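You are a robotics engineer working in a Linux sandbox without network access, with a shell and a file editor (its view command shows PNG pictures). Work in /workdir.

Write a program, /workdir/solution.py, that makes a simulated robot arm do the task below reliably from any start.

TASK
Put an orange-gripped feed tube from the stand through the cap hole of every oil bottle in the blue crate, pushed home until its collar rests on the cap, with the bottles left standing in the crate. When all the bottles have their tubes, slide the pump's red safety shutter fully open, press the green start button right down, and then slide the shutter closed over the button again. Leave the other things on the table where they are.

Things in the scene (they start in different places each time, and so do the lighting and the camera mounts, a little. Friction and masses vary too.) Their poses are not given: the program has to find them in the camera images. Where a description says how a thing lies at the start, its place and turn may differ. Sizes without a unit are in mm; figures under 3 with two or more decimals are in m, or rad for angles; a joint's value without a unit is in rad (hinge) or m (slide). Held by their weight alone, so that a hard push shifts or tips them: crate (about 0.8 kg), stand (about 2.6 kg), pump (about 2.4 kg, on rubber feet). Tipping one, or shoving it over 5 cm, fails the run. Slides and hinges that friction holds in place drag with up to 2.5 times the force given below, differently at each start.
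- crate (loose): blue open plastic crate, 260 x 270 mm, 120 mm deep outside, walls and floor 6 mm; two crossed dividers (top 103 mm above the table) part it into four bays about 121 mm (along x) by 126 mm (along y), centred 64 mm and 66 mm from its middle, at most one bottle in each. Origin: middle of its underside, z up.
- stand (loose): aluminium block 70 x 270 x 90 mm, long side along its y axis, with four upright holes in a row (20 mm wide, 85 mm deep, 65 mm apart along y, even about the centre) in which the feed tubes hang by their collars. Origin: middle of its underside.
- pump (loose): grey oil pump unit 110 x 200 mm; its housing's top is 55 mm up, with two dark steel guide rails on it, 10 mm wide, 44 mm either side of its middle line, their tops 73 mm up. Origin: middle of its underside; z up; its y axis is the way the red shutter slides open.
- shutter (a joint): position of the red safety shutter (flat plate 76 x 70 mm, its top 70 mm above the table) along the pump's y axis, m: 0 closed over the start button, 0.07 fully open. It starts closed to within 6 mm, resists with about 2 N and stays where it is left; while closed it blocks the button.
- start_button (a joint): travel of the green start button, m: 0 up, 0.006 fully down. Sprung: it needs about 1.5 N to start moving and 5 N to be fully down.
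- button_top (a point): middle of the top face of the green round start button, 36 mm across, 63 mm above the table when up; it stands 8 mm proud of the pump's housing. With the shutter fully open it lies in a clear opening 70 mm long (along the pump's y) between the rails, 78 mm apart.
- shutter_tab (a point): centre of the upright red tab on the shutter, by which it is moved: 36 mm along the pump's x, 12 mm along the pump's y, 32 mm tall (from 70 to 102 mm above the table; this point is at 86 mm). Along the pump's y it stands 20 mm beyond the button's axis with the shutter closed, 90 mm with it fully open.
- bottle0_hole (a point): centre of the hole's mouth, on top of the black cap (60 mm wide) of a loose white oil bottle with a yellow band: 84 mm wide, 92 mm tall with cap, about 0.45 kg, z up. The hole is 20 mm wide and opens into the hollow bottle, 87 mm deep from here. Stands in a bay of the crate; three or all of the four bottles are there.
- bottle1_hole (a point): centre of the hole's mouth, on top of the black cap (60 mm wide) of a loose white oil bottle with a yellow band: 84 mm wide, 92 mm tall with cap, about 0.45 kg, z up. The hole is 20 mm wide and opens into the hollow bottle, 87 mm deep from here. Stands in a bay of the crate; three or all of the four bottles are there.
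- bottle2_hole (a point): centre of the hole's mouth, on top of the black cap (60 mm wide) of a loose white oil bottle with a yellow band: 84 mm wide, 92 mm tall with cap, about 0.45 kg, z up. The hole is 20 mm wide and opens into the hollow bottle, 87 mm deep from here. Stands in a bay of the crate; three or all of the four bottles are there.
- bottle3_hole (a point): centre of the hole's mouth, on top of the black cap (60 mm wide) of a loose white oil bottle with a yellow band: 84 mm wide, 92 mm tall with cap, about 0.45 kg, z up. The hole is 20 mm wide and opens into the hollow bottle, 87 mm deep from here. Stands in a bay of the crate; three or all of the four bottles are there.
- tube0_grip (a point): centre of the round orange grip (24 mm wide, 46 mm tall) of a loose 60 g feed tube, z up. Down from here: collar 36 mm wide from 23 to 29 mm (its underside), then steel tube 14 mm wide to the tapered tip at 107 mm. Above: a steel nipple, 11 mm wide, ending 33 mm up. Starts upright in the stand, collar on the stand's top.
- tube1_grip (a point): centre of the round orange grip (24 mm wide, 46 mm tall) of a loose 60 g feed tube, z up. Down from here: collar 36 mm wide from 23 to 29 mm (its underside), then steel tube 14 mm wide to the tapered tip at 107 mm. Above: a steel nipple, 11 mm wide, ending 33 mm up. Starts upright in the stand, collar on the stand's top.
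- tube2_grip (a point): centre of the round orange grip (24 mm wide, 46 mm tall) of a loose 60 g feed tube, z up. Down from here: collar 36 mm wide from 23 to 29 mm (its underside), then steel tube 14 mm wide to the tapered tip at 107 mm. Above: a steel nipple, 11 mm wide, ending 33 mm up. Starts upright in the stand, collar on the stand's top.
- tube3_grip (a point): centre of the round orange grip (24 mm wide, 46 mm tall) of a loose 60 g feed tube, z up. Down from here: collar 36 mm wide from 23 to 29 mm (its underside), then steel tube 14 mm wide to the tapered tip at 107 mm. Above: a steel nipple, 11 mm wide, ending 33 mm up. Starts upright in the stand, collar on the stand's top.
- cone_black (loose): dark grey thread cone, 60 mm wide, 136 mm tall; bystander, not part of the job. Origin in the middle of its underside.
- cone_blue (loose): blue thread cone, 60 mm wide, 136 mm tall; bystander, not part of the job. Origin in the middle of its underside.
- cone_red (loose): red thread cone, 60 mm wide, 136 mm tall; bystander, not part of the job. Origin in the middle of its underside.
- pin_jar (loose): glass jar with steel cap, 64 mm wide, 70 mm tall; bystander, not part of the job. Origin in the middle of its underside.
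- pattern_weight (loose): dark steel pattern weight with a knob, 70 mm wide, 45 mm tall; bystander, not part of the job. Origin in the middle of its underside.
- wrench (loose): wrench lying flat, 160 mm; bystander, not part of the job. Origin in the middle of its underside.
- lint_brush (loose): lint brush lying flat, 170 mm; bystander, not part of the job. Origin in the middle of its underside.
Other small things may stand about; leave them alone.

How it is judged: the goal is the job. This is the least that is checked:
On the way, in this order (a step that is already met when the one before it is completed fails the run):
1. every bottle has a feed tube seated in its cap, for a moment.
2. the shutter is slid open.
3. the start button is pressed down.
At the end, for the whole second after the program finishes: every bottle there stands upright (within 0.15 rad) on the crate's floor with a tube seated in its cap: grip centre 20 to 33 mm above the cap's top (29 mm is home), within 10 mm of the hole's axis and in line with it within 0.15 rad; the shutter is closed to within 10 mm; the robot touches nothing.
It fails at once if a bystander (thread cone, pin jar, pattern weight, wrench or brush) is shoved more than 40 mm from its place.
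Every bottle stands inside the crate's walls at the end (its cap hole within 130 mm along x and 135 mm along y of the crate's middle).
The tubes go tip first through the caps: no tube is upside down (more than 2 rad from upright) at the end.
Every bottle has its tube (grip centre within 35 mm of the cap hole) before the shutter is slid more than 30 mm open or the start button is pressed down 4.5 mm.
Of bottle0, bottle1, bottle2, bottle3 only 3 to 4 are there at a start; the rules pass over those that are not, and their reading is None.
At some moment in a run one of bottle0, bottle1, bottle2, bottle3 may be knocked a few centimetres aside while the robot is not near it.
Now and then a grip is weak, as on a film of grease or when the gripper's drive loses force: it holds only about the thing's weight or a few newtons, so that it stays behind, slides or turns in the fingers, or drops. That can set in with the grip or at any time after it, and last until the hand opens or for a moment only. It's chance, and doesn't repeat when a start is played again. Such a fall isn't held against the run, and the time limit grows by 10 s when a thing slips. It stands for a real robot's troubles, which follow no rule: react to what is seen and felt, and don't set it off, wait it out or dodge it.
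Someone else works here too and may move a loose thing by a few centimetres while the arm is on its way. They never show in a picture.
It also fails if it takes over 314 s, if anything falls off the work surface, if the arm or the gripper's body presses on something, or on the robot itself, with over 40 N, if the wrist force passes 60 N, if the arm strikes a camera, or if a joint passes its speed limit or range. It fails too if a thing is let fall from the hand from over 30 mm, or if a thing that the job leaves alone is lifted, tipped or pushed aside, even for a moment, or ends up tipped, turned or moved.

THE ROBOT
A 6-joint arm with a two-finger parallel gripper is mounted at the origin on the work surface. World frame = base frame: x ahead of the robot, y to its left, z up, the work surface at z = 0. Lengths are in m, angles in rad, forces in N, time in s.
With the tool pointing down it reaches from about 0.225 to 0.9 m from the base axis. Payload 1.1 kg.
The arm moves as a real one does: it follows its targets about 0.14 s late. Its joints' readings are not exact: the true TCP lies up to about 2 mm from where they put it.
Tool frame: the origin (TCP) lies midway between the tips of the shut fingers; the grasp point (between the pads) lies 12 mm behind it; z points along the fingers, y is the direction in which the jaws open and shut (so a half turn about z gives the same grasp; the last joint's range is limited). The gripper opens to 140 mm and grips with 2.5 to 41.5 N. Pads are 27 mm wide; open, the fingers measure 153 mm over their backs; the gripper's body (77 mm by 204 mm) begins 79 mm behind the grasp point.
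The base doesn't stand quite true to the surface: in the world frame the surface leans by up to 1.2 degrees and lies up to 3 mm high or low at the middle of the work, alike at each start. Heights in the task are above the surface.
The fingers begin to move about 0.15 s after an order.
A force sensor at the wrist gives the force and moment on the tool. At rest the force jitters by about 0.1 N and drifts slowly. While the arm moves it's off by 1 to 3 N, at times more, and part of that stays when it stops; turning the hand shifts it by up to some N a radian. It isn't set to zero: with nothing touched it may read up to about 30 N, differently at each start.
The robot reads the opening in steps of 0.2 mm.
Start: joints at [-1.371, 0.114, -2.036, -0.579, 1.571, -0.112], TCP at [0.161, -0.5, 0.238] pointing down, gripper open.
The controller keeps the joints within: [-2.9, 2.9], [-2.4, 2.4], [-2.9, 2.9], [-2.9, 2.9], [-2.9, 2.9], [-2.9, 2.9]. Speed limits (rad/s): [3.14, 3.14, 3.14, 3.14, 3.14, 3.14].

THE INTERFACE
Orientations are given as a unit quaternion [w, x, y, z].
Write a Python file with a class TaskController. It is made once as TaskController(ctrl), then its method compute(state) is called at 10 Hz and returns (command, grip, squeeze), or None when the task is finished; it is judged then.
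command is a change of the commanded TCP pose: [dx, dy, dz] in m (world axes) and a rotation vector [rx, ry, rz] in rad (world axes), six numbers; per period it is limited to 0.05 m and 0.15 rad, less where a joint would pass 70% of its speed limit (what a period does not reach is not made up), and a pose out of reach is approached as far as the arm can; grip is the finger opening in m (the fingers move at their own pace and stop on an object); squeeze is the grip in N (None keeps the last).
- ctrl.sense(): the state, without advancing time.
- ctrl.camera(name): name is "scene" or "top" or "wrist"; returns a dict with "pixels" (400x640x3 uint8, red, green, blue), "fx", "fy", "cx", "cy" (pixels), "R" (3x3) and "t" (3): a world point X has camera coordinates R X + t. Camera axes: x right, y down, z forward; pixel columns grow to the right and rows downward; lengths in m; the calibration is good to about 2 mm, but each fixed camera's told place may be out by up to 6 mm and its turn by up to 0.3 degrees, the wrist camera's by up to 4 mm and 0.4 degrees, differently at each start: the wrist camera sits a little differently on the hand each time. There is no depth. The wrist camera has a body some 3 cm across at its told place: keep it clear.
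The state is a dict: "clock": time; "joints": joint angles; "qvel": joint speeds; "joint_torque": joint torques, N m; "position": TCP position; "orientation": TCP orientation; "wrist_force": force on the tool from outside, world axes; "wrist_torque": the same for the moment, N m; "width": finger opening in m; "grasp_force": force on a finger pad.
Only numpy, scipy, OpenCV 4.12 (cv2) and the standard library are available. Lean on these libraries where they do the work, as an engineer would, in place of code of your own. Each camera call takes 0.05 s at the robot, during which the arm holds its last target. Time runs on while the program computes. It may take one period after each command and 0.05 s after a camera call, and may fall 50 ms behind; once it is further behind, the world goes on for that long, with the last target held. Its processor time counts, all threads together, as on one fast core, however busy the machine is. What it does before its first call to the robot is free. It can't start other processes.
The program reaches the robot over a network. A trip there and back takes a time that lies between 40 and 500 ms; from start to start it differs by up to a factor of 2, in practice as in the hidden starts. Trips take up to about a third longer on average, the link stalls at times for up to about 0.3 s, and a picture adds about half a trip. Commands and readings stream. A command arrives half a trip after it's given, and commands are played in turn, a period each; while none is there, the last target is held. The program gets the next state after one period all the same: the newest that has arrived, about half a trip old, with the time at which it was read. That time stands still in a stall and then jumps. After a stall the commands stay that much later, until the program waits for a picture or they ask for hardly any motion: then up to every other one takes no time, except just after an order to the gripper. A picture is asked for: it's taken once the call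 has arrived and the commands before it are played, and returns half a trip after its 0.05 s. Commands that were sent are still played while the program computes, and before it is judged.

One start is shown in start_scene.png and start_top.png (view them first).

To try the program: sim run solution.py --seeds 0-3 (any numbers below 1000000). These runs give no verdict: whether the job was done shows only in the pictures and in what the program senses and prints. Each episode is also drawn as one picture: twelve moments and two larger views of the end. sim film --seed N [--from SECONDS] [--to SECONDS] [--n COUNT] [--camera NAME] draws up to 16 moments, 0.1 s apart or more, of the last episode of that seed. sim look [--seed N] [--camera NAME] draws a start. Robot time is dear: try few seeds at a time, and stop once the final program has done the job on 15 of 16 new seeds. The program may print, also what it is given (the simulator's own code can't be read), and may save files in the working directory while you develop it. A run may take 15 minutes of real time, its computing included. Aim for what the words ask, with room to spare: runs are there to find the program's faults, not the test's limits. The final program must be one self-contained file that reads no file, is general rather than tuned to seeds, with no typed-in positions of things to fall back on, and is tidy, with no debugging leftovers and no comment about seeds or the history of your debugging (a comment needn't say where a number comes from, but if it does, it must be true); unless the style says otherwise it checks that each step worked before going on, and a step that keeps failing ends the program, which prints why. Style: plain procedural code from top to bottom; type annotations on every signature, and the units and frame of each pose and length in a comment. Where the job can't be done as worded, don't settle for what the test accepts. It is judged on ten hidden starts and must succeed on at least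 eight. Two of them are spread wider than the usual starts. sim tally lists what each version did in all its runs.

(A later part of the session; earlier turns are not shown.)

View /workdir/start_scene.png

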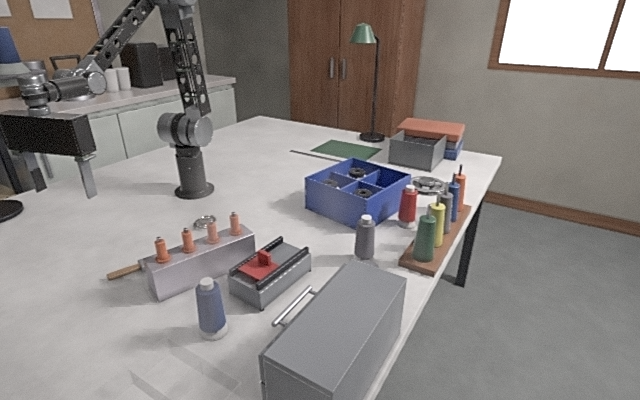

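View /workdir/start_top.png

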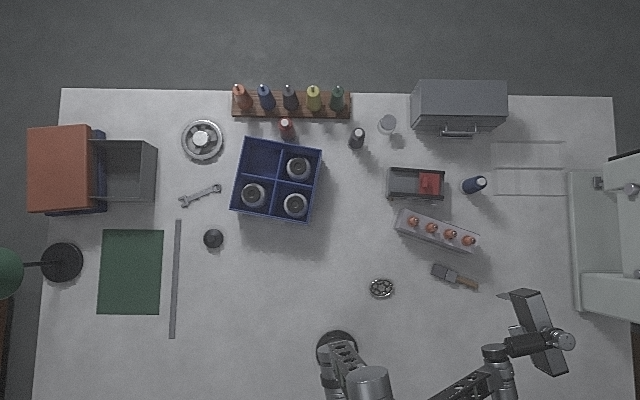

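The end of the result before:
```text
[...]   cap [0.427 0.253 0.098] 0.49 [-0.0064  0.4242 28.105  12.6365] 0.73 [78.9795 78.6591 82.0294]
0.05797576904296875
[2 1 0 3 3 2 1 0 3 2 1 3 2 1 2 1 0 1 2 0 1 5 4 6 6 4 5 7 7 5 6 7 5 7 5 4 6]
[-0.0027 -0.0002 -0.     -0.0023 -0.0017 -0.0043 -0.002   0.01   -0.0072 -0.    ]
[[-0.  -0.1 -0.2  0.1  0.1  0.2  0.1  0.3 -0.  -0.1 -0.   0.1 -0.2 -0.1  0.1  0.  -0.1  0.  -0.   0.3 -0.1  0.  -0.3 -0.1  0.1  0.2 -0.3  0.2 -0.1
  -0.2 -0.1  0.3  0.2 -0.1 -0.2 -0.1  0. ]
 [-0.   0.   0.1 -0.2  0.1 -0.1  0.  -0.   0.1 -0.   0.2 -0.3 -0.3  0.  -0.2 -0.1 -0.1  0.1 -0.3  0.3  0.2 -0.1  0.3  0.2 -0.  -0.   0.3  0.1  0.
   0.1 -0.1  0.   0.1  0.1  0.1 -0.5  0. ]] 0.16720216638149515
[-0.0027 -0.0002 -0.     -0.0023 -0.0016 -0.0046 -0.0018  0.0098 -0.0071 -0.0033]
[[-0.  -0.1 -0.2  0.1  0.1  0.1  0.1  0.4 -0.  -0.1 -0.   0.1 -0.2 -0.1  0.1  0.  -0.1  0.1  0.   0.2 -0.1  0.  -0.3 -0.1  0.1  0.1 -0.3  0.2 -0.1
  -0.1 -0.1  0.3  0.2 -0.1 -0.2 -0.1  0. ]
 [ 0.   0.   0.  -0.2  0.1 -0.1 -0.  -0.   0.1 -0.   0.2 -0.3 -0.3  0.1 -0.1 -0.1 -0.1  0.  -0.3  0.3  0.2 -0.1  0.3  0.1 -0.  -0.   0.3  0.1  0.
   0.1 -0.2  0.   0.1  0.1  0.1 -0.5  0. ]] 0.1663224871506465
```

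```bash
cd /workdir; cat > dev/v1.py <<'E'
from __future__ import annotations
from dataclasses import dataclass, field, replace
from typing import Any, Generator
import cv2
import numpy as np
from scipy import ndimage
from scipy.cluster.hierarchy import fclusterdata
from scipy.optimize import least_squares
from scipy.spatial.transform import Rotation
cv2.setNumThreads(1)
Array=np.ndarray
UP=np.array([0.,0.,1.])
NIPPLE_Z=.152; CAP_Z=.098; PLATE_Z=.07
ORANGE=((4,55,30),(14,255,255))
@dataclass
class View:
    pixels: Array; K: Array; R: Array; t: Array
    tool_pos: Array=None; tool_rot: Any=None
@dataclass
class Rig:
    ctrl: Any; state: dict; pos: Array; rot: Rotation; mount: tuple=None
    grip: float=.05; squeeze: float=15.
    table_rot: Rotation=field(default_factory=Rotation.identity); table_pos: Array=field(default_factory=lambda:np.zeros(3))
    fix: Array=field(default_factory=lambda:np.zeros(6))
def project(v,X):
    p=(X@v.R.T+v.t)@v.K.T;return p[...,:2]/p[...,2:]
def rectify(v,cen,half,res):
    H=v.K@np.c_[v.R[:,:2]*res,v.R@(cen-[half,half,0])+v.t];n=round(2*half/res)+1
    return cv2.warpPerspective(v.pixels,H,(n,n),flags=cv2.WARP_INVERSE_MAP|cv2.INTER_CUBIC,borderValue=(128,128,128))
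def mask(px,lo,hi,sat):
    h=cv2.cvtColor(cv2.GaussianBlur(px,(3,3),0),cv2.COLOR_RGB2HSV).astype(int)
    return (((h[...,0]-lo)%180<=hi-lo)&(h[...,1]>sat)&(h[...,2]>20)).astype(np.uint8)
def rects(v,m,cen,half,res):
    im=rectify(v,cen,half,res); out=[]
    for c in cv2.findContours(mask(im,*m),cv2.RETR_EXTERNAL,cv2.CHAIN_APPROX_NONE)[0]:
        (x,y),s,a=cv2.minAreaRect(c); out.append((cen+[x*res-half,y*res-half,0],np.array(s)*res,np.radians(a),cv2.contourArea(c)*res*res))
    return out
def peaks(s,th,w):
    m=(s==cv2.dilate(s,np.ones((w,w))))&(s>th);return np.argwhere(m)[np.argsort(-s[m])]
def nipples(v,cen,half=.16):
    res=.0005;im=rectify(v,cen,half,res);g=im[...,1].astype(np.float32)
    r=np.hypot(*np.mgrid[-11:12,-11:12])*res
    T=np.interp(r,[.003,.0043,.005,.0062],[0,1,1,.3]).astype(np.float32)
    s=cv2.matchTemplate(np.pad(g,11,mode='edge'),T,cv2.TM_CCOEFF_NORMED)
    o=mask(im,4,14,55)*1.
    near=cv2.blur(o,(41,41))*(cv2.blur(o,(9,9))<.2);out=[]
    for i,j in peaks(s*(near>.2),.5,81):
        w=np.clip(s[i-3:i+4,j-3:j+4]-.7*s[i,j],0,None);di,dj=np.array(ndimage.center_of_mass(w))-3
        out.append(cen+[(j+dj)*res-half,(i+di)*res-half,0])
    return out
def caps(v,cen,half=.17):
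    res=.001;im=rectify(v,cen,half,res);g=cv2.GaussianBlur(im.astype(np.float32).mean(2),(0,0),.7)
    z=cv2.Sobel(g,-1,1,0)/8+1j*cv2.Sobel(g,-1,0,1)/8;e=z*z/(abs(z)**2+4)
    y,x=np.mgrid[-34:35,-34:35];r=np.hypot(x,y);d=np.exp(2j*np.arctan2(y,x))
    ring=lambda R:(lambda w:w/w.sum())(np.exp(-((r-R)/1.2)**2))
    k=(ring(29)+ring(11.5))/2*d;flat=((r>14.5)&(r<26))*1.;flat/=flat.sum()
    s=cv2.filter2D(e.real,-1,k.real)+cv2.filter2D(e.imag,-1,k.imag)-cv2.filter2D(abs(e),-1,flat)*.7
    out=[]
    for i,j in peaks(s,.1,61):
        p=cen+[j*res-half,i*res-half,0]
        a=np.linspace(0,2*np.pi,90,endpoint=False);u=np.c_[np.cos(a),np.sin(a),0*a];rr=np.arange(.005,.036,.00025)
        uv=project(v,p+u[:,None]*rr[None,:,None]).astype(np.float32)
        P=cv2.remap(v.pixels.astype(np.float32),uv[...,0],uv[...,1],cv2.INTER_CUBIC)
        face=np.median(P[:,(rr>.015)&(rr<.025)],axis=(0,1));dev=abs(P-face).mean(2)>9
        m=np.searchsorted(rr,.02);ro=rr[m+dev[:,m:].argmax(1)];ri=rr[m-dev[:,m::-1].argmax(1)]
        oo=abs(ro-.028)<.004;ii=abs(ri-.0125)<.004
        if oo.sum()+ii.sum()<50: continue
        f=lambda q:np.r_[(ro-q[2]-u[:,:2]@q[:2])[oo],(ri-q[3]-u[:,:2]@q[:2])[ii]]
        q=least_squares(f,[0,0,.028,.0125],loss='cauchy',f_scale=.0004)
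        if (abs(q.fun)<.0008).sum()>55: out.append(p+[*q.x[:2],0])
    return out
def down(yaw,tilt=0.): return Rotation.from_euler('ZYX',[yaw,tilt,np.pi])
def command(r,dp=np.zeros(3),dr=np.zeros(3)):
    r.pos=r.pos+dp;r.rot=Rotation.from_rotvec(dr)*r.rot
    return (np.r_[r.table_rot.apply(dp),r.table_rot.apply(dr)],r.grip,r.squeeze)
def pause(r,n):
    for _ in range(n): yield command(r)
def move(r,p,R=None,v=.4):
    dp=p-r.pos;dr=np.zeros(3) if R is None else (R*r.rot.inv()).as_rotvec();d=np.linalg.norm(dp);a=np.linalg.norm(dr)
    n=int(10*max(1.5*d/v,1.5*a/1.3,np.sqrt(6*d/1.2)))+1;u=np.linspace(0,1,n+1)
    for k in np.diff(u*u*(3-2*u)): yield command(r,dp*k,dr*k)
def picture(r,name):
    c=r.ctrl.camera(name);K=np.array([[c['fx'],0,c['cx']],[0,c['fy'],c['cy']],[0,0,1]])
    v=View(c['pixels'],K,c['R']@r.table_rot.as_matrix(),c['R']@r.table_pos+c['t'])
    if name=='wrist' and r.mount is not None:
        v.tool_rot=Rotation.from_matrix(v.R.T@r.mount[0]);v.tool_pos=v.R.T@(r.mount[1]-v.t)
        D=Rotation.from_rotvec(r.fix[3:]).as_matrix();v.R=D@v.R;v.t=D@v.t+r.fix[:3]
    return v
def look(r,tag='',sync=True):
    yield from pause(r,4)
    v=picture(r,'wrist')
    if sync: r.pos,r.rot=v.tool_pos,v.tool_rot
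    REC.append((tag,r.state['clock'],v,r.state['width']))
    return v
def at(p,z): return np.array([p[0],p[1],z])
def calibrate(r,obs):
    P=np.array([p for v,p in obs]);lab=fclusterdata(P,.02,'distance')-1;n=lab.max()+1
    P0=np.array([P[lab==k].mean(0) for k in range(n)]);uv=np.array([project(v,p) for v,p in obs])
    R=np.array([v.R for v,p in obs]);t=np.array([v.t for v,p in obs]);K=obs[0][0].K
    def f(q):
        X=Rotation.from_rotvec([q[6],q[7],0]).apply(P0+np.c_[q[9:].reshape(-1,2),np.zeros(n)])+q[8]*UP
        x=(Rotation.from_rotvec(q[3:6]).apply(np.einsum('nij,nj->ni',R,X[lab])+t)+q[:3])@K.T
        return np.r_[(x[:,:2]/x[:,2:]-uv).ravel(),q[:9]*.3/np.array([.003]*3+[.005]*3+[.02]*3)]
    q=least_squares(f,np.zeros(9+2*n),loss='soft_l1',f_scale=.3,x_scale=.003)
    print('cal',len(obs),n,q.x[:9]*1000,q.fun.std())
    r.fix=q.x[:6];r.table_rot=Rotation.from_rotvec([q.x[6],q.x[7],0]);r.table_pos=q.x[8]*UP
    return P0+np.c_[q.x[9:].reshape(-1,2),np.zeros(n)]
def near(ps,p): return min(ps,key=lambda q:np.linalg.norm((q-p)[:2]))
def F(r): return r.table_rot.inv().apply(r.state['wrist_force'])
def tcp(r): return r.table_rot.inv().apply(r.state['position']-r.table_pos)
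def creep(r,d,dist,lim,step=.0005):
    f0=F(r);p0=r.pos.copy();k=0
    while (r.pos-p0)@d<dist and k<100:
        k+=1
        print('   ',round(r.state['clock'],2),round((r.pos-p0)@d*1000,1),round((tcp(r)-p0)@d*1000,1),(F(r)-f0).round(1),r.state['width'])
        if (f0-F(r))@d>lim: break
        yield command(r,d*step)
    for k in range(5):
        yield command(r)
        print('  s',round(r.state['clock'],2),round((r.pos-p0)@d*1000,1),round((tcp(r)-p0)@d*1000,1),(F(r)-f0).round(1))
def job(r):
    top=picture(r,'top');w=picture(r,'wrist');r.mount=(w.R@r.rot.as_matrix(),w.R@r.pos+w.t);REC.append(('top',0,top,0))
    c=np.array([.5,0,.12])
    crate=min(rects(top,(100,130,45),c,.8,.003),key=lambda b:abs(b[1]-.265).sum())[0]
    sh=min(rects(top,(-8,3,70),at(c,.07),.8,.003),key=lambda b:abs(b[1]-.073).sum())[0]
    o=np.array([b[0] for b in rects(top,(4,14,50),c,.8,.003) if .015<b[1].max()<.06])
    best=None
    for a in o:
        for b in o:
            if abs(np.linalg.norm(a-b)-.195)<.02:
                e=sum(np.linalg.norm(o-(a+(b-a)*k/3),axis=1).min() for k in (1,2))
                if best is None or e<best[0]: best=(e,(a+b)/2)
    stand=best[1];print(crate,sh,best)
    obs=[]
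    r.grip=.14
    for P,find,vs in ((at(crate,CAP_Z),caps,((-1.1,0),(0,.3),(1.1,0))),(at(stand,NIPPLE_Z),nipples,((1.1,0),(0,-.35),(0,.3),(-1.1,0)))):
        for dy,tl in vs:
            R=down(np.arctan2(P[1],P[0])+dy,tl)
            yield from move(r,at(P+R.apply([-.04,0,-.1]),.25),R)
            v=yield from look(r,'cal');o=find(v,P);print(len(o));obs+=[(v,p) for p in o]
    X=calibrate(r,obs);print(X)
    yield from look(r)
    holes=[p for p in X if p[2]<.12];tubes=sorted([p for p in X if p[2]>.12],key=lambda p:np.linalg.norm(p-sh))
    for h,t in zip(holes,tubes):
        r.grip=.05
        yield from move(r,at(t,.25),down(np.arctan2(t[1],t[0])))
        yield from move(r,at(t,.175))
        v=yield from look(r,'tube');t2=near(nipples(v,t,.08),t);print('tube',t2-t);t=t2
        yield from move(r,at(t,.175));yield from move(r,at(t,.107),v=.12)
        v=yield from look(r,'around');f0=F(r)
        r.grip=0;yield from pause(r,4)
        v=yield from look(r,'grip',False);print('w',r.state['width'],r.state['grasp_force'],F(r)-f0,r.state['clock'])
        yield from move(r,at(t,.275),v=.2)
        v=yield from look(r,'held');print('w',r.state['width'],r.state['grasp_force'],F(r)-f0,r.state['clock'])
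        yield from move(r,at(h,.275),down(np.arctan2(h[1],h[0])))
        v=yield from look(r,'hole');h2=near(caps(v,h,.09)or[h],h);print('hole',h2-h,r.state['width'],r.state['clock']);h=h2
        yield from move(r,at(h,.205))
        v=yield from look(r,'hole2');h2=near(caps(v,h,.06)or[h],h);print('hole2',h2-h)
        yield from move(r,at(h,.2));yield from move(r,at(h,.119),v=.05)
        v=yield from look(r,'in')
        yield from creep(r,-UP,.008,5) if t is t2 and h[0]==h[0] and len(REC)<20 else move(r,at(h,.115))
        r.grip=.045;yield from pause(r,4)
        yield from move(r,at(h,.2));v=yield from look(r,'out');print('seat',near(nipples(v,at(h,.16),.05)or[h],h)-h)
        yield from move(r,at(h,.25))
    r.grip=.14
    R=down(0.);yield from move(r,at(sh+R.apply([-.075,0,0]),.2),R);v=yield from look(r,'pump')
    b=min(rects(v,(-8,3,70),sh,.15,.0005),key=lambda b:abs(b[1]-.073).sum());print(b)
    a=max([b[2]+k*np.pi/2 for k in range(4)],key=np.sin);d=np.array([np.cos(a),np.sin(a),0]);R=down(a-np.pi/2);tab=b[0]+d*.02
    r.grip=.024;r.squeeze=30
    yield from move(r,at(tab,.13),R);v=yield from look(r,'tab')
    yield from move(r,at(tab,.082),v=.08);yield from move(r,r.pos+d*.066,v=.05);v=yield from look(r,'slid',False)
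    yield from creep(r,d,.016,6);yield from move(r,r.pos-d*.005)
    yield from move(r,at(r.pos,.2));r.grip=.1;yield from move(r,at(b[0]+d*.03+R.apply([-.075,0,0]),.2));v=yield from look(r,'open')
    g=min(rects(v,(45,90,50),at(b[0],.063),.1,.0005),key=lambda b:abs(b[1]-.036).sum());print(g,g[0]-b[0]);print(min(rects(v,(-8,3,70),sh,.15,.0005),key=lambda b:abs(b[1]-.073).sum())[0]-g[0])
    r.grip=0;yield from move(r,at(g[0],.12));yield from move(r,at(g[0],.068),v=.08);v=yield from look(r,'btn')
    yield from creep(r,-UP,.016,8);v=yield from look(r,'btn2',False)
    yield from move(r,at(r.pos,.2));yield from pause(r,5)
REC=[]
class TaskController:
    def __init__(s,ctrl):
        st=ctrl.sense();s.r=Rig(ctrl,st,np.array(st['position']),Rotation.from_quat(st['orientation'],scalar_first=True));s.g=job(s.r);s.S=[]
    def compute(s,st):
        import pickle,traceback,time
        np.set_printoptions(precision=4,suppress=True,linewidth=150)
        s.r.state=st;s.S.append(st)
        try: c=next(s.g,None)
        except Exception: print(traceback.format_exc());c=None
        if c is None:
            fn='/workdir/dev/rec_%d.pkl'%(time.time()%100000);print(fn)
            pickle.dump(([(a,b,dict(vars(v),tool_rot=None if v.tool_rot is None else v.tool_rot.as_matrix()),w) for a,b,v,w in REC],s.S),open(fn,'wb'))
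        return c
E
sim run dev/v1.py --seeds 6
```

```text
seed 6: ran (112.77 s)
  peaks (forces smoothed over 0.04 s; joint_speed as a share of its limit): {'wrist_N': 17.03, 'joint_speed': 0.57}; upsets: ['bottle0 knocked at 18.4 s']
  printed:
    [0.5397 0.198  0.12  ] [ 0.6481 -0.3051  0.07  ] (np.float64(0.003300356331446188), array([ 0.4681, -0.3148,  0.12  ]))
    4
    4
    4
    4
    4
    4
    4
    cal 28 8 [ 1.0706 -0.2694 -1.4564 -0.2278 -2.1386 -0.6019 -4.1847 -5.1326 -4.8853] 0.09609885416199787
    [[ 0.4691 -0.2874  0.152 ]
     [ 0.4679 -0.2221  0.152 ]
     [ 0.4713 -0.4182  0.152 ]
     [ 0.4702 -0.3529  0.152 ]
     [ 0.616   0.2645  0.098 ]
     [ 0.605   0.1219  0.098 ]
     [ 0.4681  0.2632  0.098 ]
     [ 0.4709  0.14    0.098 ]]
    tube [-0.0001 -0.0004  0.    ]
    w 0.02365 14.998704046010971 [0.1492 0.2037 0.5768] 22.3
    w 0.02365 14.998341500759125 [ 0.0682  0.0296 -0.445 ] 24.25
    hole [-0.0005 -0.0002  0.    ] 0.02365 27.0917
    hole2 [ 0.0002 -0.0001  0.    ]
        31.73 0.0 0.0 [0. 0. 0.] 0.02365
        32.11 0.5 0.0 [-0.  -0.1  0.1] 0.02365
        32.22 1.0 0.1 [-0.2 -0.1 -0.1] 0.02365
        32.33 1.5 0.4 [ 0.  -0.2  0.2] 0.02365
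        32.41 2.0 0.8 [-0.  -0.1  0.3] 0.02365
        32.53 2.5 1.4 [ 0.  -0.   0.1] 0.02365
        32.61 3.0 1.8 [0.2 0.1 0.2] 0.02365
        32.72 3.5 2.3 [ 0.  -0.   0.1] 0.02365
        32.83 4.0 2.8 [0.2 0.4 0.2] 0.02365
        32.92 4.5 3.3 [ 0.4  0.5 -0.1] 0.02365
        33.02 5.0 3.7 [0.1 0.3 1. ] 0.02365
        33.11 5.5 3.7 [ 0.1 -0.2  2.3] 0.02365
        33.22 6.0 3.7 [-0.6 -0.   4.1] 0.02365
        33.32 6.5 3.8 [-1.1 -0.3  6.5] 0.02365
      s 33.42 6.5 3.8 [-1.4 -0.6  8. ]
      s 33.52 6.5 3.8 [-1.3 -0.4  9.2]
      s 33.63 6.5 3.8 [-1.7 -0.7  9.7]
      s 33.73 6.5 3.8 [-1.6 -0.6  9.8]
      s 33.83 6.5 3.8 [-1.6 -0.7  9.7]
    seat [0.0013 0.0007 0.062 ]
    tube [-0.0003  0.0001  0.    ]
    w 0.02365 14.995027631521225 [-0.1665  0.1899 -0.1025] 42.4167
    w 0.02365 14.99541163444519 [-0.6529  0.1673 -0.8416] 44.35
    hole [-0.0009  0.0003  0.    ] 0.02365 46.9417
    hole2 [ 0.0002 -0.0001  0.    ]
    seat [-0.0003  0.0002  0.062 ]
    tube [-0.     -0.0008  0.    ]
    w 0.02365 14.99725341796875 [-0.014   0.0697 -0.1052] 59.6083
    w 0.02365 14.997328072786331 [-0.3069  0.1426 -0.8644] 61.5583
    hole [0.0006 0.0005 0.    ] 0.00043 64.125
    hole2 [0.0004 0.0001 0.    ]
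    seat [0. 0. 0.]
    tube [-0.0004  0.0005  0.    ]
    w 0.02365 14.997943192720413 [0.0742 0.0689 0.2406] 77.95
    w 0.02365 14.997514486312866 [-0.2169  0.1178 -0.5537] 79.8833
    hole [0.004  0.0179 0.    ] 0.02365 82.6333
    hole2 [ 0.0003 -0.      0.    ]
    seat [-0.0002  0.0002  0.062 ]
    (array([ 0.6475, -0.3035,  0.07  ]), array([0.08  , 0.0739]), np.float64(0.2488321901354446), 0.005681)
        97.38 0.0 0.0 [0. 0. 0.] 0.02408
        97.72 0.5 0.1 [-0.1 -0.1  0.2] 0.02408
        97.82 1.0 0.1 [-0.6  0.2  1. ] 0.02408
        97.92 1.5 0.2 [-0.3 -0.2  0.6] 0.02408
        98.01 2.0 0.6 [-0.1 -0.1  1. ] 0.02408
        98.05 2.5 0.8 [-0.3 -0.1  1.3] 0.02408
        98.05 3.0 0.8 [-0.3 -0.1  1.3] 0.02408
        98.33 3.5 1.9 [-0.8 -0.2  1.8] 0.02408
        98.42 4.0 2.0 [-0.8 -0.3  2.1] 0.02408
        98.53 4.5 2.4 [-0.6 -0.4  2.1] 0.02408
        98.6 5.0 2.7 [-0.6 -0.2  1.9] 0.02408
        98.72 5.5 3.4 [-0.8 -0.4  2.4] 0.02408
        98.82 6.0 3.9 [-0.9 -0.4  2.1] 0.02408
        98.92 6.5 4.4 [-1.  -0.   2.3] 0.02408
        99.02 7.0 4.9 [-0.9 -0.4  2.5] 0.02408
        99.12 7.5 5.4 [-0.9 -0.3  2.9] 0.02408
        99.22 8.0 5.9 [-0.9 -0.1  2.7] 0.02408
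        99.3 8.5 6.3 [-0.8  0.1  2.9] 0.02408
        99.42 9.0 6.9 [-0.8 -0.4  2.8] 0.02408
        99.53 9.5 7.1 [ 0.7 -2.1  1.6] 0.02408
        99.62 10.0 7.2 [ 1.7 -3.   0.1] 0.02408
        99.72 10.5 7.2 [ 2.  -3.5 -0. ] 0.02408
        99.82 11.0 7.6 [ 1.9 -3.6 -0. ] 0.02408
        99.91 11.5 8.1 [ 1.8 -3.4 -0. ] 0.02408
        100.02 12.0 8.6 [ 1.7 -3.6  0.2] 0.02408
        100.12 12.5 9.0 [ 1.6 -3.8  0.1] 0.02408
        100.21 13.0 9.5 [ 1.2 -3.9  0.3] 0.02408
        100.33 13.5 10.0 [ 1.3 -3.9  0.3] 0.02408
        100.42 14.0 10.5 [ 1.5 -3.6  0.4] 0.02408
        100.51 14.5 10.9 [ 1.7 -3.6  0.4] 0.02408
        100.62 15.0 11.4 [ 1.3 -3.5  0.4] 0.02408
        100.65 15.5 11.6 [ 1.5 -3.8  0.4] 0.02408
      s 100.91 16.0 12.9 [ 1.3 -3.9  0.4]
      s 101.03 16.0 13.4 [ 0.9 -3.9  0.2]
      s 101.1 16.0 13.6 [ 1.3 -3.8  0.1]
      s 101.22 16.0 14.1 [ 0.8 -4.2  0. ]
      s 101.32 16.0 14.4 [ 0.9 -4.  -0. ]
    (array([ 0.6463, -0.2988,  0.063 ]), array([0.037 , 0.0385]), np.float64(0.40489176553840667), 0.0011083750000000002) [-0.0012  0.0047 -0.007 ]
    [-0.0175  0.0678  0.007 ]
        105.87 0.0 -0.2 [0. 0. 0.] 0.00043
        106.38 0.5 0.2 [0.  0.4 0.1] 0.00043
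        106.46 1.0 0.3 [-0.4  0.2  0.1] 0.00043
        106.57 1.5 0.5 [-0.2 -0.1  0.2] 0.00043
        106.67 2.0 1.0 [-0.2 -0.3  0.2] 0.00043
        106.78 2.5 1.6 [0.  0.1 0.3] 0.00043
        106.88 3.0 2.1 [-0.  -0.  -0.1] 0.00043
        106.98 3.5 2.6 [ 0.3 -0.  -0.1] 0.00043
        107.08 4.0 3.0 [-0.3 -0.2 -0. ] 0.00043
        107.17 4.5 3.5 [ 0.2 -0.1  0.3] 0.00043
        107.28 5.0 4.0 [-0.1 -0.   0.3] 0.00043
        107.38 5.5 4.5 [ 0.3 -0.1 -0.1] 0.00043
        107.47 6.0 5.0 [-0.5  0.2  1.4] 0.00043
        107.57 6.5 5.3 [-1.2  0.6  1.6] 0.00043
        107.67 7.0 5.7 [-1.3  0.3  2.2] 0.00043
        107.78 7.5 6.3 [-1.3  0.6  2.2] 0.00043
        107.88 8.0 6.9 [-1.5  0.8  2.4] 0.00043
        107.98 8.5 7.4 [-1.4  0.9  3. ] 0.00043
        108.08 9.0 7.8 [-1.9  1.1  3.3] 0.00043
        108.17 9.5 8.3 [-2.   1.4  3.2] 0.00043
        108.27 10.0 8.8 [-1.9  1.   3.7] 0.00043
        108.38 10.5 9.3 [-2.4  1.1  4.1] 0.00043
        108.47 11.0 9.8 [-2.7  0.9  4.2] 0.00043
        108.58 11.5 10.4 [-2.8  1.3  4.6] 0.00043
        108.67 12.0 10.8 [-3.   1.3  4.7] 0.00043
        108.78 12.5 11.1 [-5.6  3.   8.6] 0.00043
      s 108.88 12.5 11.2 [-7.1  3.6 10.5]
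      s 108.98 12.5 11.2 [-9.   4.4 13. ]
      s 109.08 12.5 11.2 [-9.3  4.5 13.3]
      s 109.17 12.5 11.2 [-9.5  4.6 13.6]
      s 109.28 12.5 11.2 [-9.6  4.5 13.6]
    /workdir/dev/rec_14981.pkl
seed 6 drawn, picture: /workdir/pics/film_3_6.png
1 run
```

View /workdir/pics/film_3_6.png

```bash
cd /workdir; cat > dev/show.py <<'E'
import sys,pickle,cv2,numpy as np
L,S=pickle.load(open(sys.argv[1],'rb'))
idx=eval(sys.argv[2]) if len(sys.argv)>2 else []
print([(i,a,round(b,1)) for i,(a,b,v,w) in enumerate(L)])
I=[]
for i in idx:
    im=L[i][2]['pixels'][...,::-1].copy();cv2.putText(im,f'{i} {L[i][0]} {L[i][1]:.1f}',(5,20),0,.7,(0,0,255),2);I.append(im)
while len(I)%3: I.append(I[0]*0)
if I: cv2.imwrite('/workdir/m.png',np.vstack([np.hstack(I[i:i+3]) for i in range(0,len(I),3)]))
E
python3 dev/show.py dev/rec_14981.pkl "[9,11,12,13,14,15,16,28,29,41,42,44]"; python3 -c "
import pickle
L,S=pickle.load(open('dev/rec_14981.pkl','rb'))
for s in S:
  if 61<s['clock']<64.3: print(s['clock'],s['position'].round(3),s['width'],round(s['grasp_force'],2),s['wrist_force'].round(1))"; sim film --seed 6 --from 61.5 --to 64.5 --n 12
```

View /workdir/m.png

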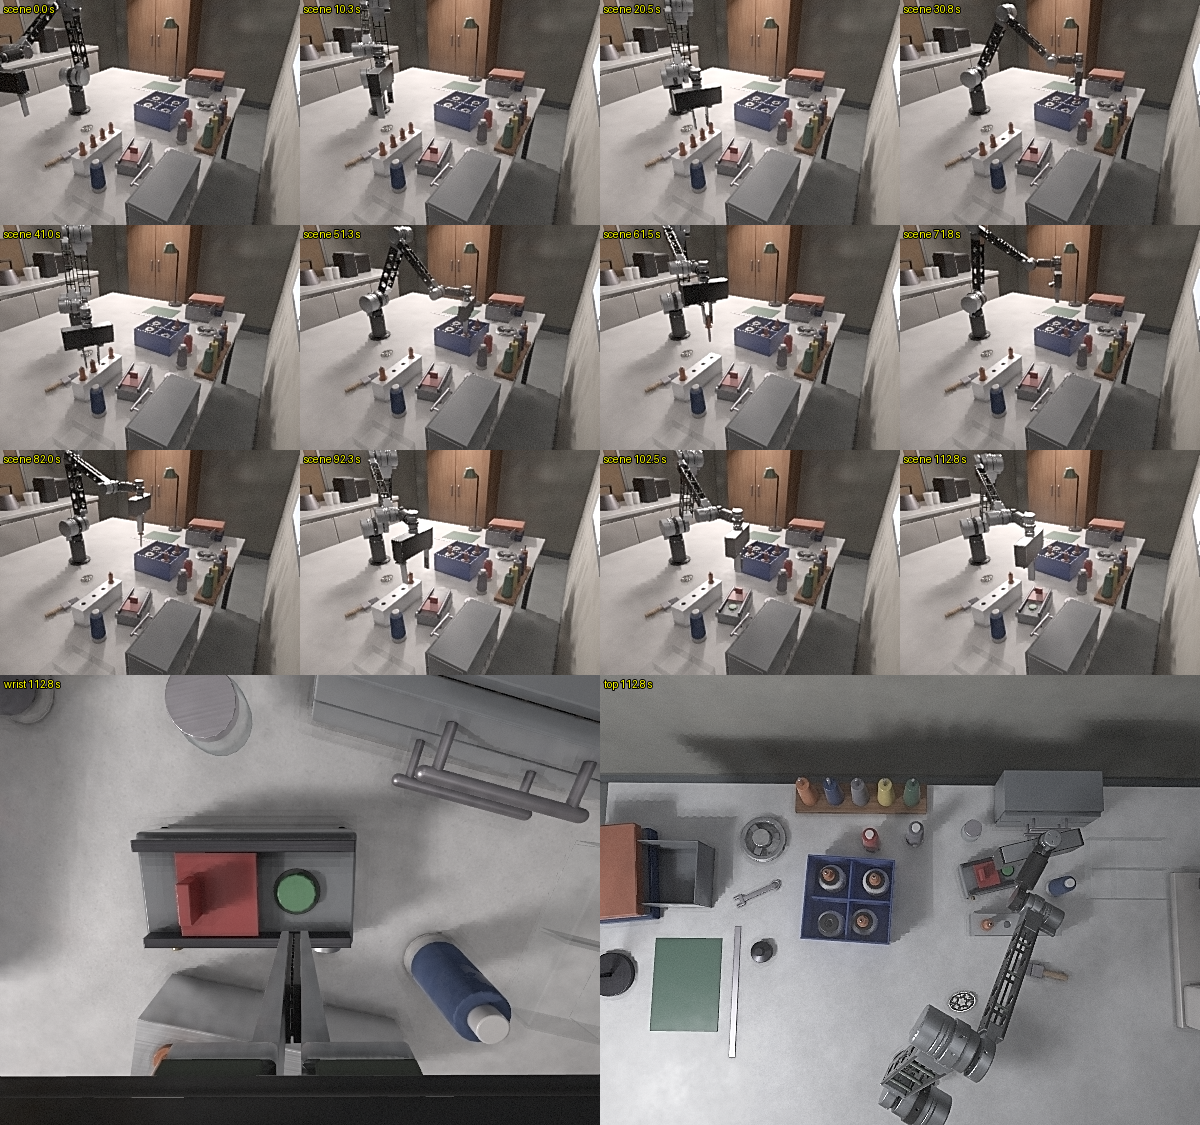

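```text
[(0, 'top', 0), (1, 'cal', 3.9), (2, 'cal', 5.9), (3, 'cal', 8.0), (4, 'cal', 10.5), (5, 'cal', 12.6), (6, 'cal', 14.0), (7, 'cal', 16.1), (8, '', 16.8), (9, 'tube', 19.5), (10, 'around', 21.2), (11, 'grip', 22.3), (12, 'held', 24.2), (13, 'hole', 27.1), (14, 'hole2', 28.4), (15, 'in', 31.7), (16, 'out', 35.3), (17, 'tube', 39.7), (18, 'around', 41.4), (19, 'grip', 42.4), (20, 'held', 44.4), (21, 'hole', 46.9), (22, 'hole2', 48.2), (23, 'in', 51.6), (24, 'out', 53.6), (25, 'tube', 56.9), (26, 'around', 58.6), (27, 'grip', 59.6), (28, 'held', 61.6), (29, 'hole', 64.1), (30, 'hole2', 65.4), (31, 'in', 68.5), (32, 'out', 70.7), (33, 'tube', 75.2), (34, 'around', 76.9), (35, 'grip', 78.0), (36, 'held', 79.9), (37, 'hole', 82.6), (38, 'hole2', 84.0), (39, 'in', 87.3), (40, 'out', 89.3), (41, 'pump', 92.3), (42, 'tab', 93.7), (43, 'slid', 97.4), (44, 'open', 103.5), (45, 'btn', 105.9), (46, 'btn2', 109.7)]
61.0583 [ 0.466 -0.222  0.24 ] 0.02365 15.0 [-6.1 10.   1.3]
61.1583 [ 0.466 -0.222  0.254] 0.02365 15.0 [-6.6 11.8  1.1]
61.2667 [ 0.466 -0.222  0.265] 0.02365 15.0 [-7.6 11.9  1.4]
61.3583 [ 0.466 -0.222  0.27 ] 0.02365 15.0 [-7.6 11.4  0.8]
61.4583 [ 0.466 -0.222  0.272] 0.02365 15.0 [-7.3 11.6  0.8]
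61.5583 [ 0.466 -0.222  0.272] 0.02365 15.0 [-7.4 11.7  0.5]
61.9333 [ 0.466 -0.222  0.273] 0.023865 5.12 [-7.2 11.6  0.7]
62.0167 [ 0.466 -0.222  0.273] 0.023865 4.38 [-7.3 11.5  0.8]
62.1167 [ 0.467 -0.22   0.274] 0.010535 0.0 [-6.6 10.6  1.1]
62.2333 [ 0.467 -0.212  0.274] 0.00086 0.0 [-6.9 10.6  0.9]
62.3083 [ 0.467 -0.202  0.273] 0.00043 0.0 [-6.4 11.1  0.7]
62.4333 [ 0.467 -0.178  0.273] 0.00043 0.0 [-8.  10.4  1.2]
62.5083 [ 0.467 -0.16   0.273] 0.00043 0.0 [-7.  11.   1.4]
62.6167 [ 0.467 -0.129  0.273] 0.00043 0.0 [-7.7 10.2  0.1]
62.725 [ 0.467 -0.094  0.273] 0.00043 0.0 [-5.9 11.  -0.2]
62.8333 [ 0.468 -0.056  0.274] 0.00043 0.0 [-7.8 11.5  1.7]
62.9333 [ 0.468 -0.019  0.274] 0.00043 0.0 [-9.4  9.8  1.8]
63.0333 [0.468 0.019 0.273] 0.00043 0.0 [-8.7 10.4  1.3]
63.125 [0.467 0.053 0.273] 0.00043 0.0 [-8.3 10.7  1.4]
63.225 [0.467 0.091 0.273] 0.00043 0.0 [-9.1 10.7  0. ]
63.3167 [0.466 0.123 0.273] 0.00043 0.0 [-9.  10.7  1. ]
63.425 [0.466 0.16  0.273] 0.00043 0.0 [-8.2 10.5 -0.4]
63.525 [0.466 0.19  0.273] 0.00043 0.0 [-9.7  9.2  1.6]
63.6167 [0.466 0.214 0.273] 0.00043 0.0 [-8.1 11.4  2. ]
63.7333 [0.466 0.238 0.272] 0.00043 0.0 [-8.9 10.5  0.1]
63.8083 [0.466 0.25  0.272] 0.00043 0.0 [-9.1  9.7  1.6]
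63.9167 [0.466 0.26  0.272] 0.00043 0.0 [-8.4  9.9  2.2]
64.0333 [0.467 0.264 0.272] 0.00043 0.0 [-8.9  9.3  1. ]
64.125 [0.467 0.264 0.272] 0.00043 0.0 [-8.8  9.4  1.2]
picture: /workdir/pics/part_0_6.png
```

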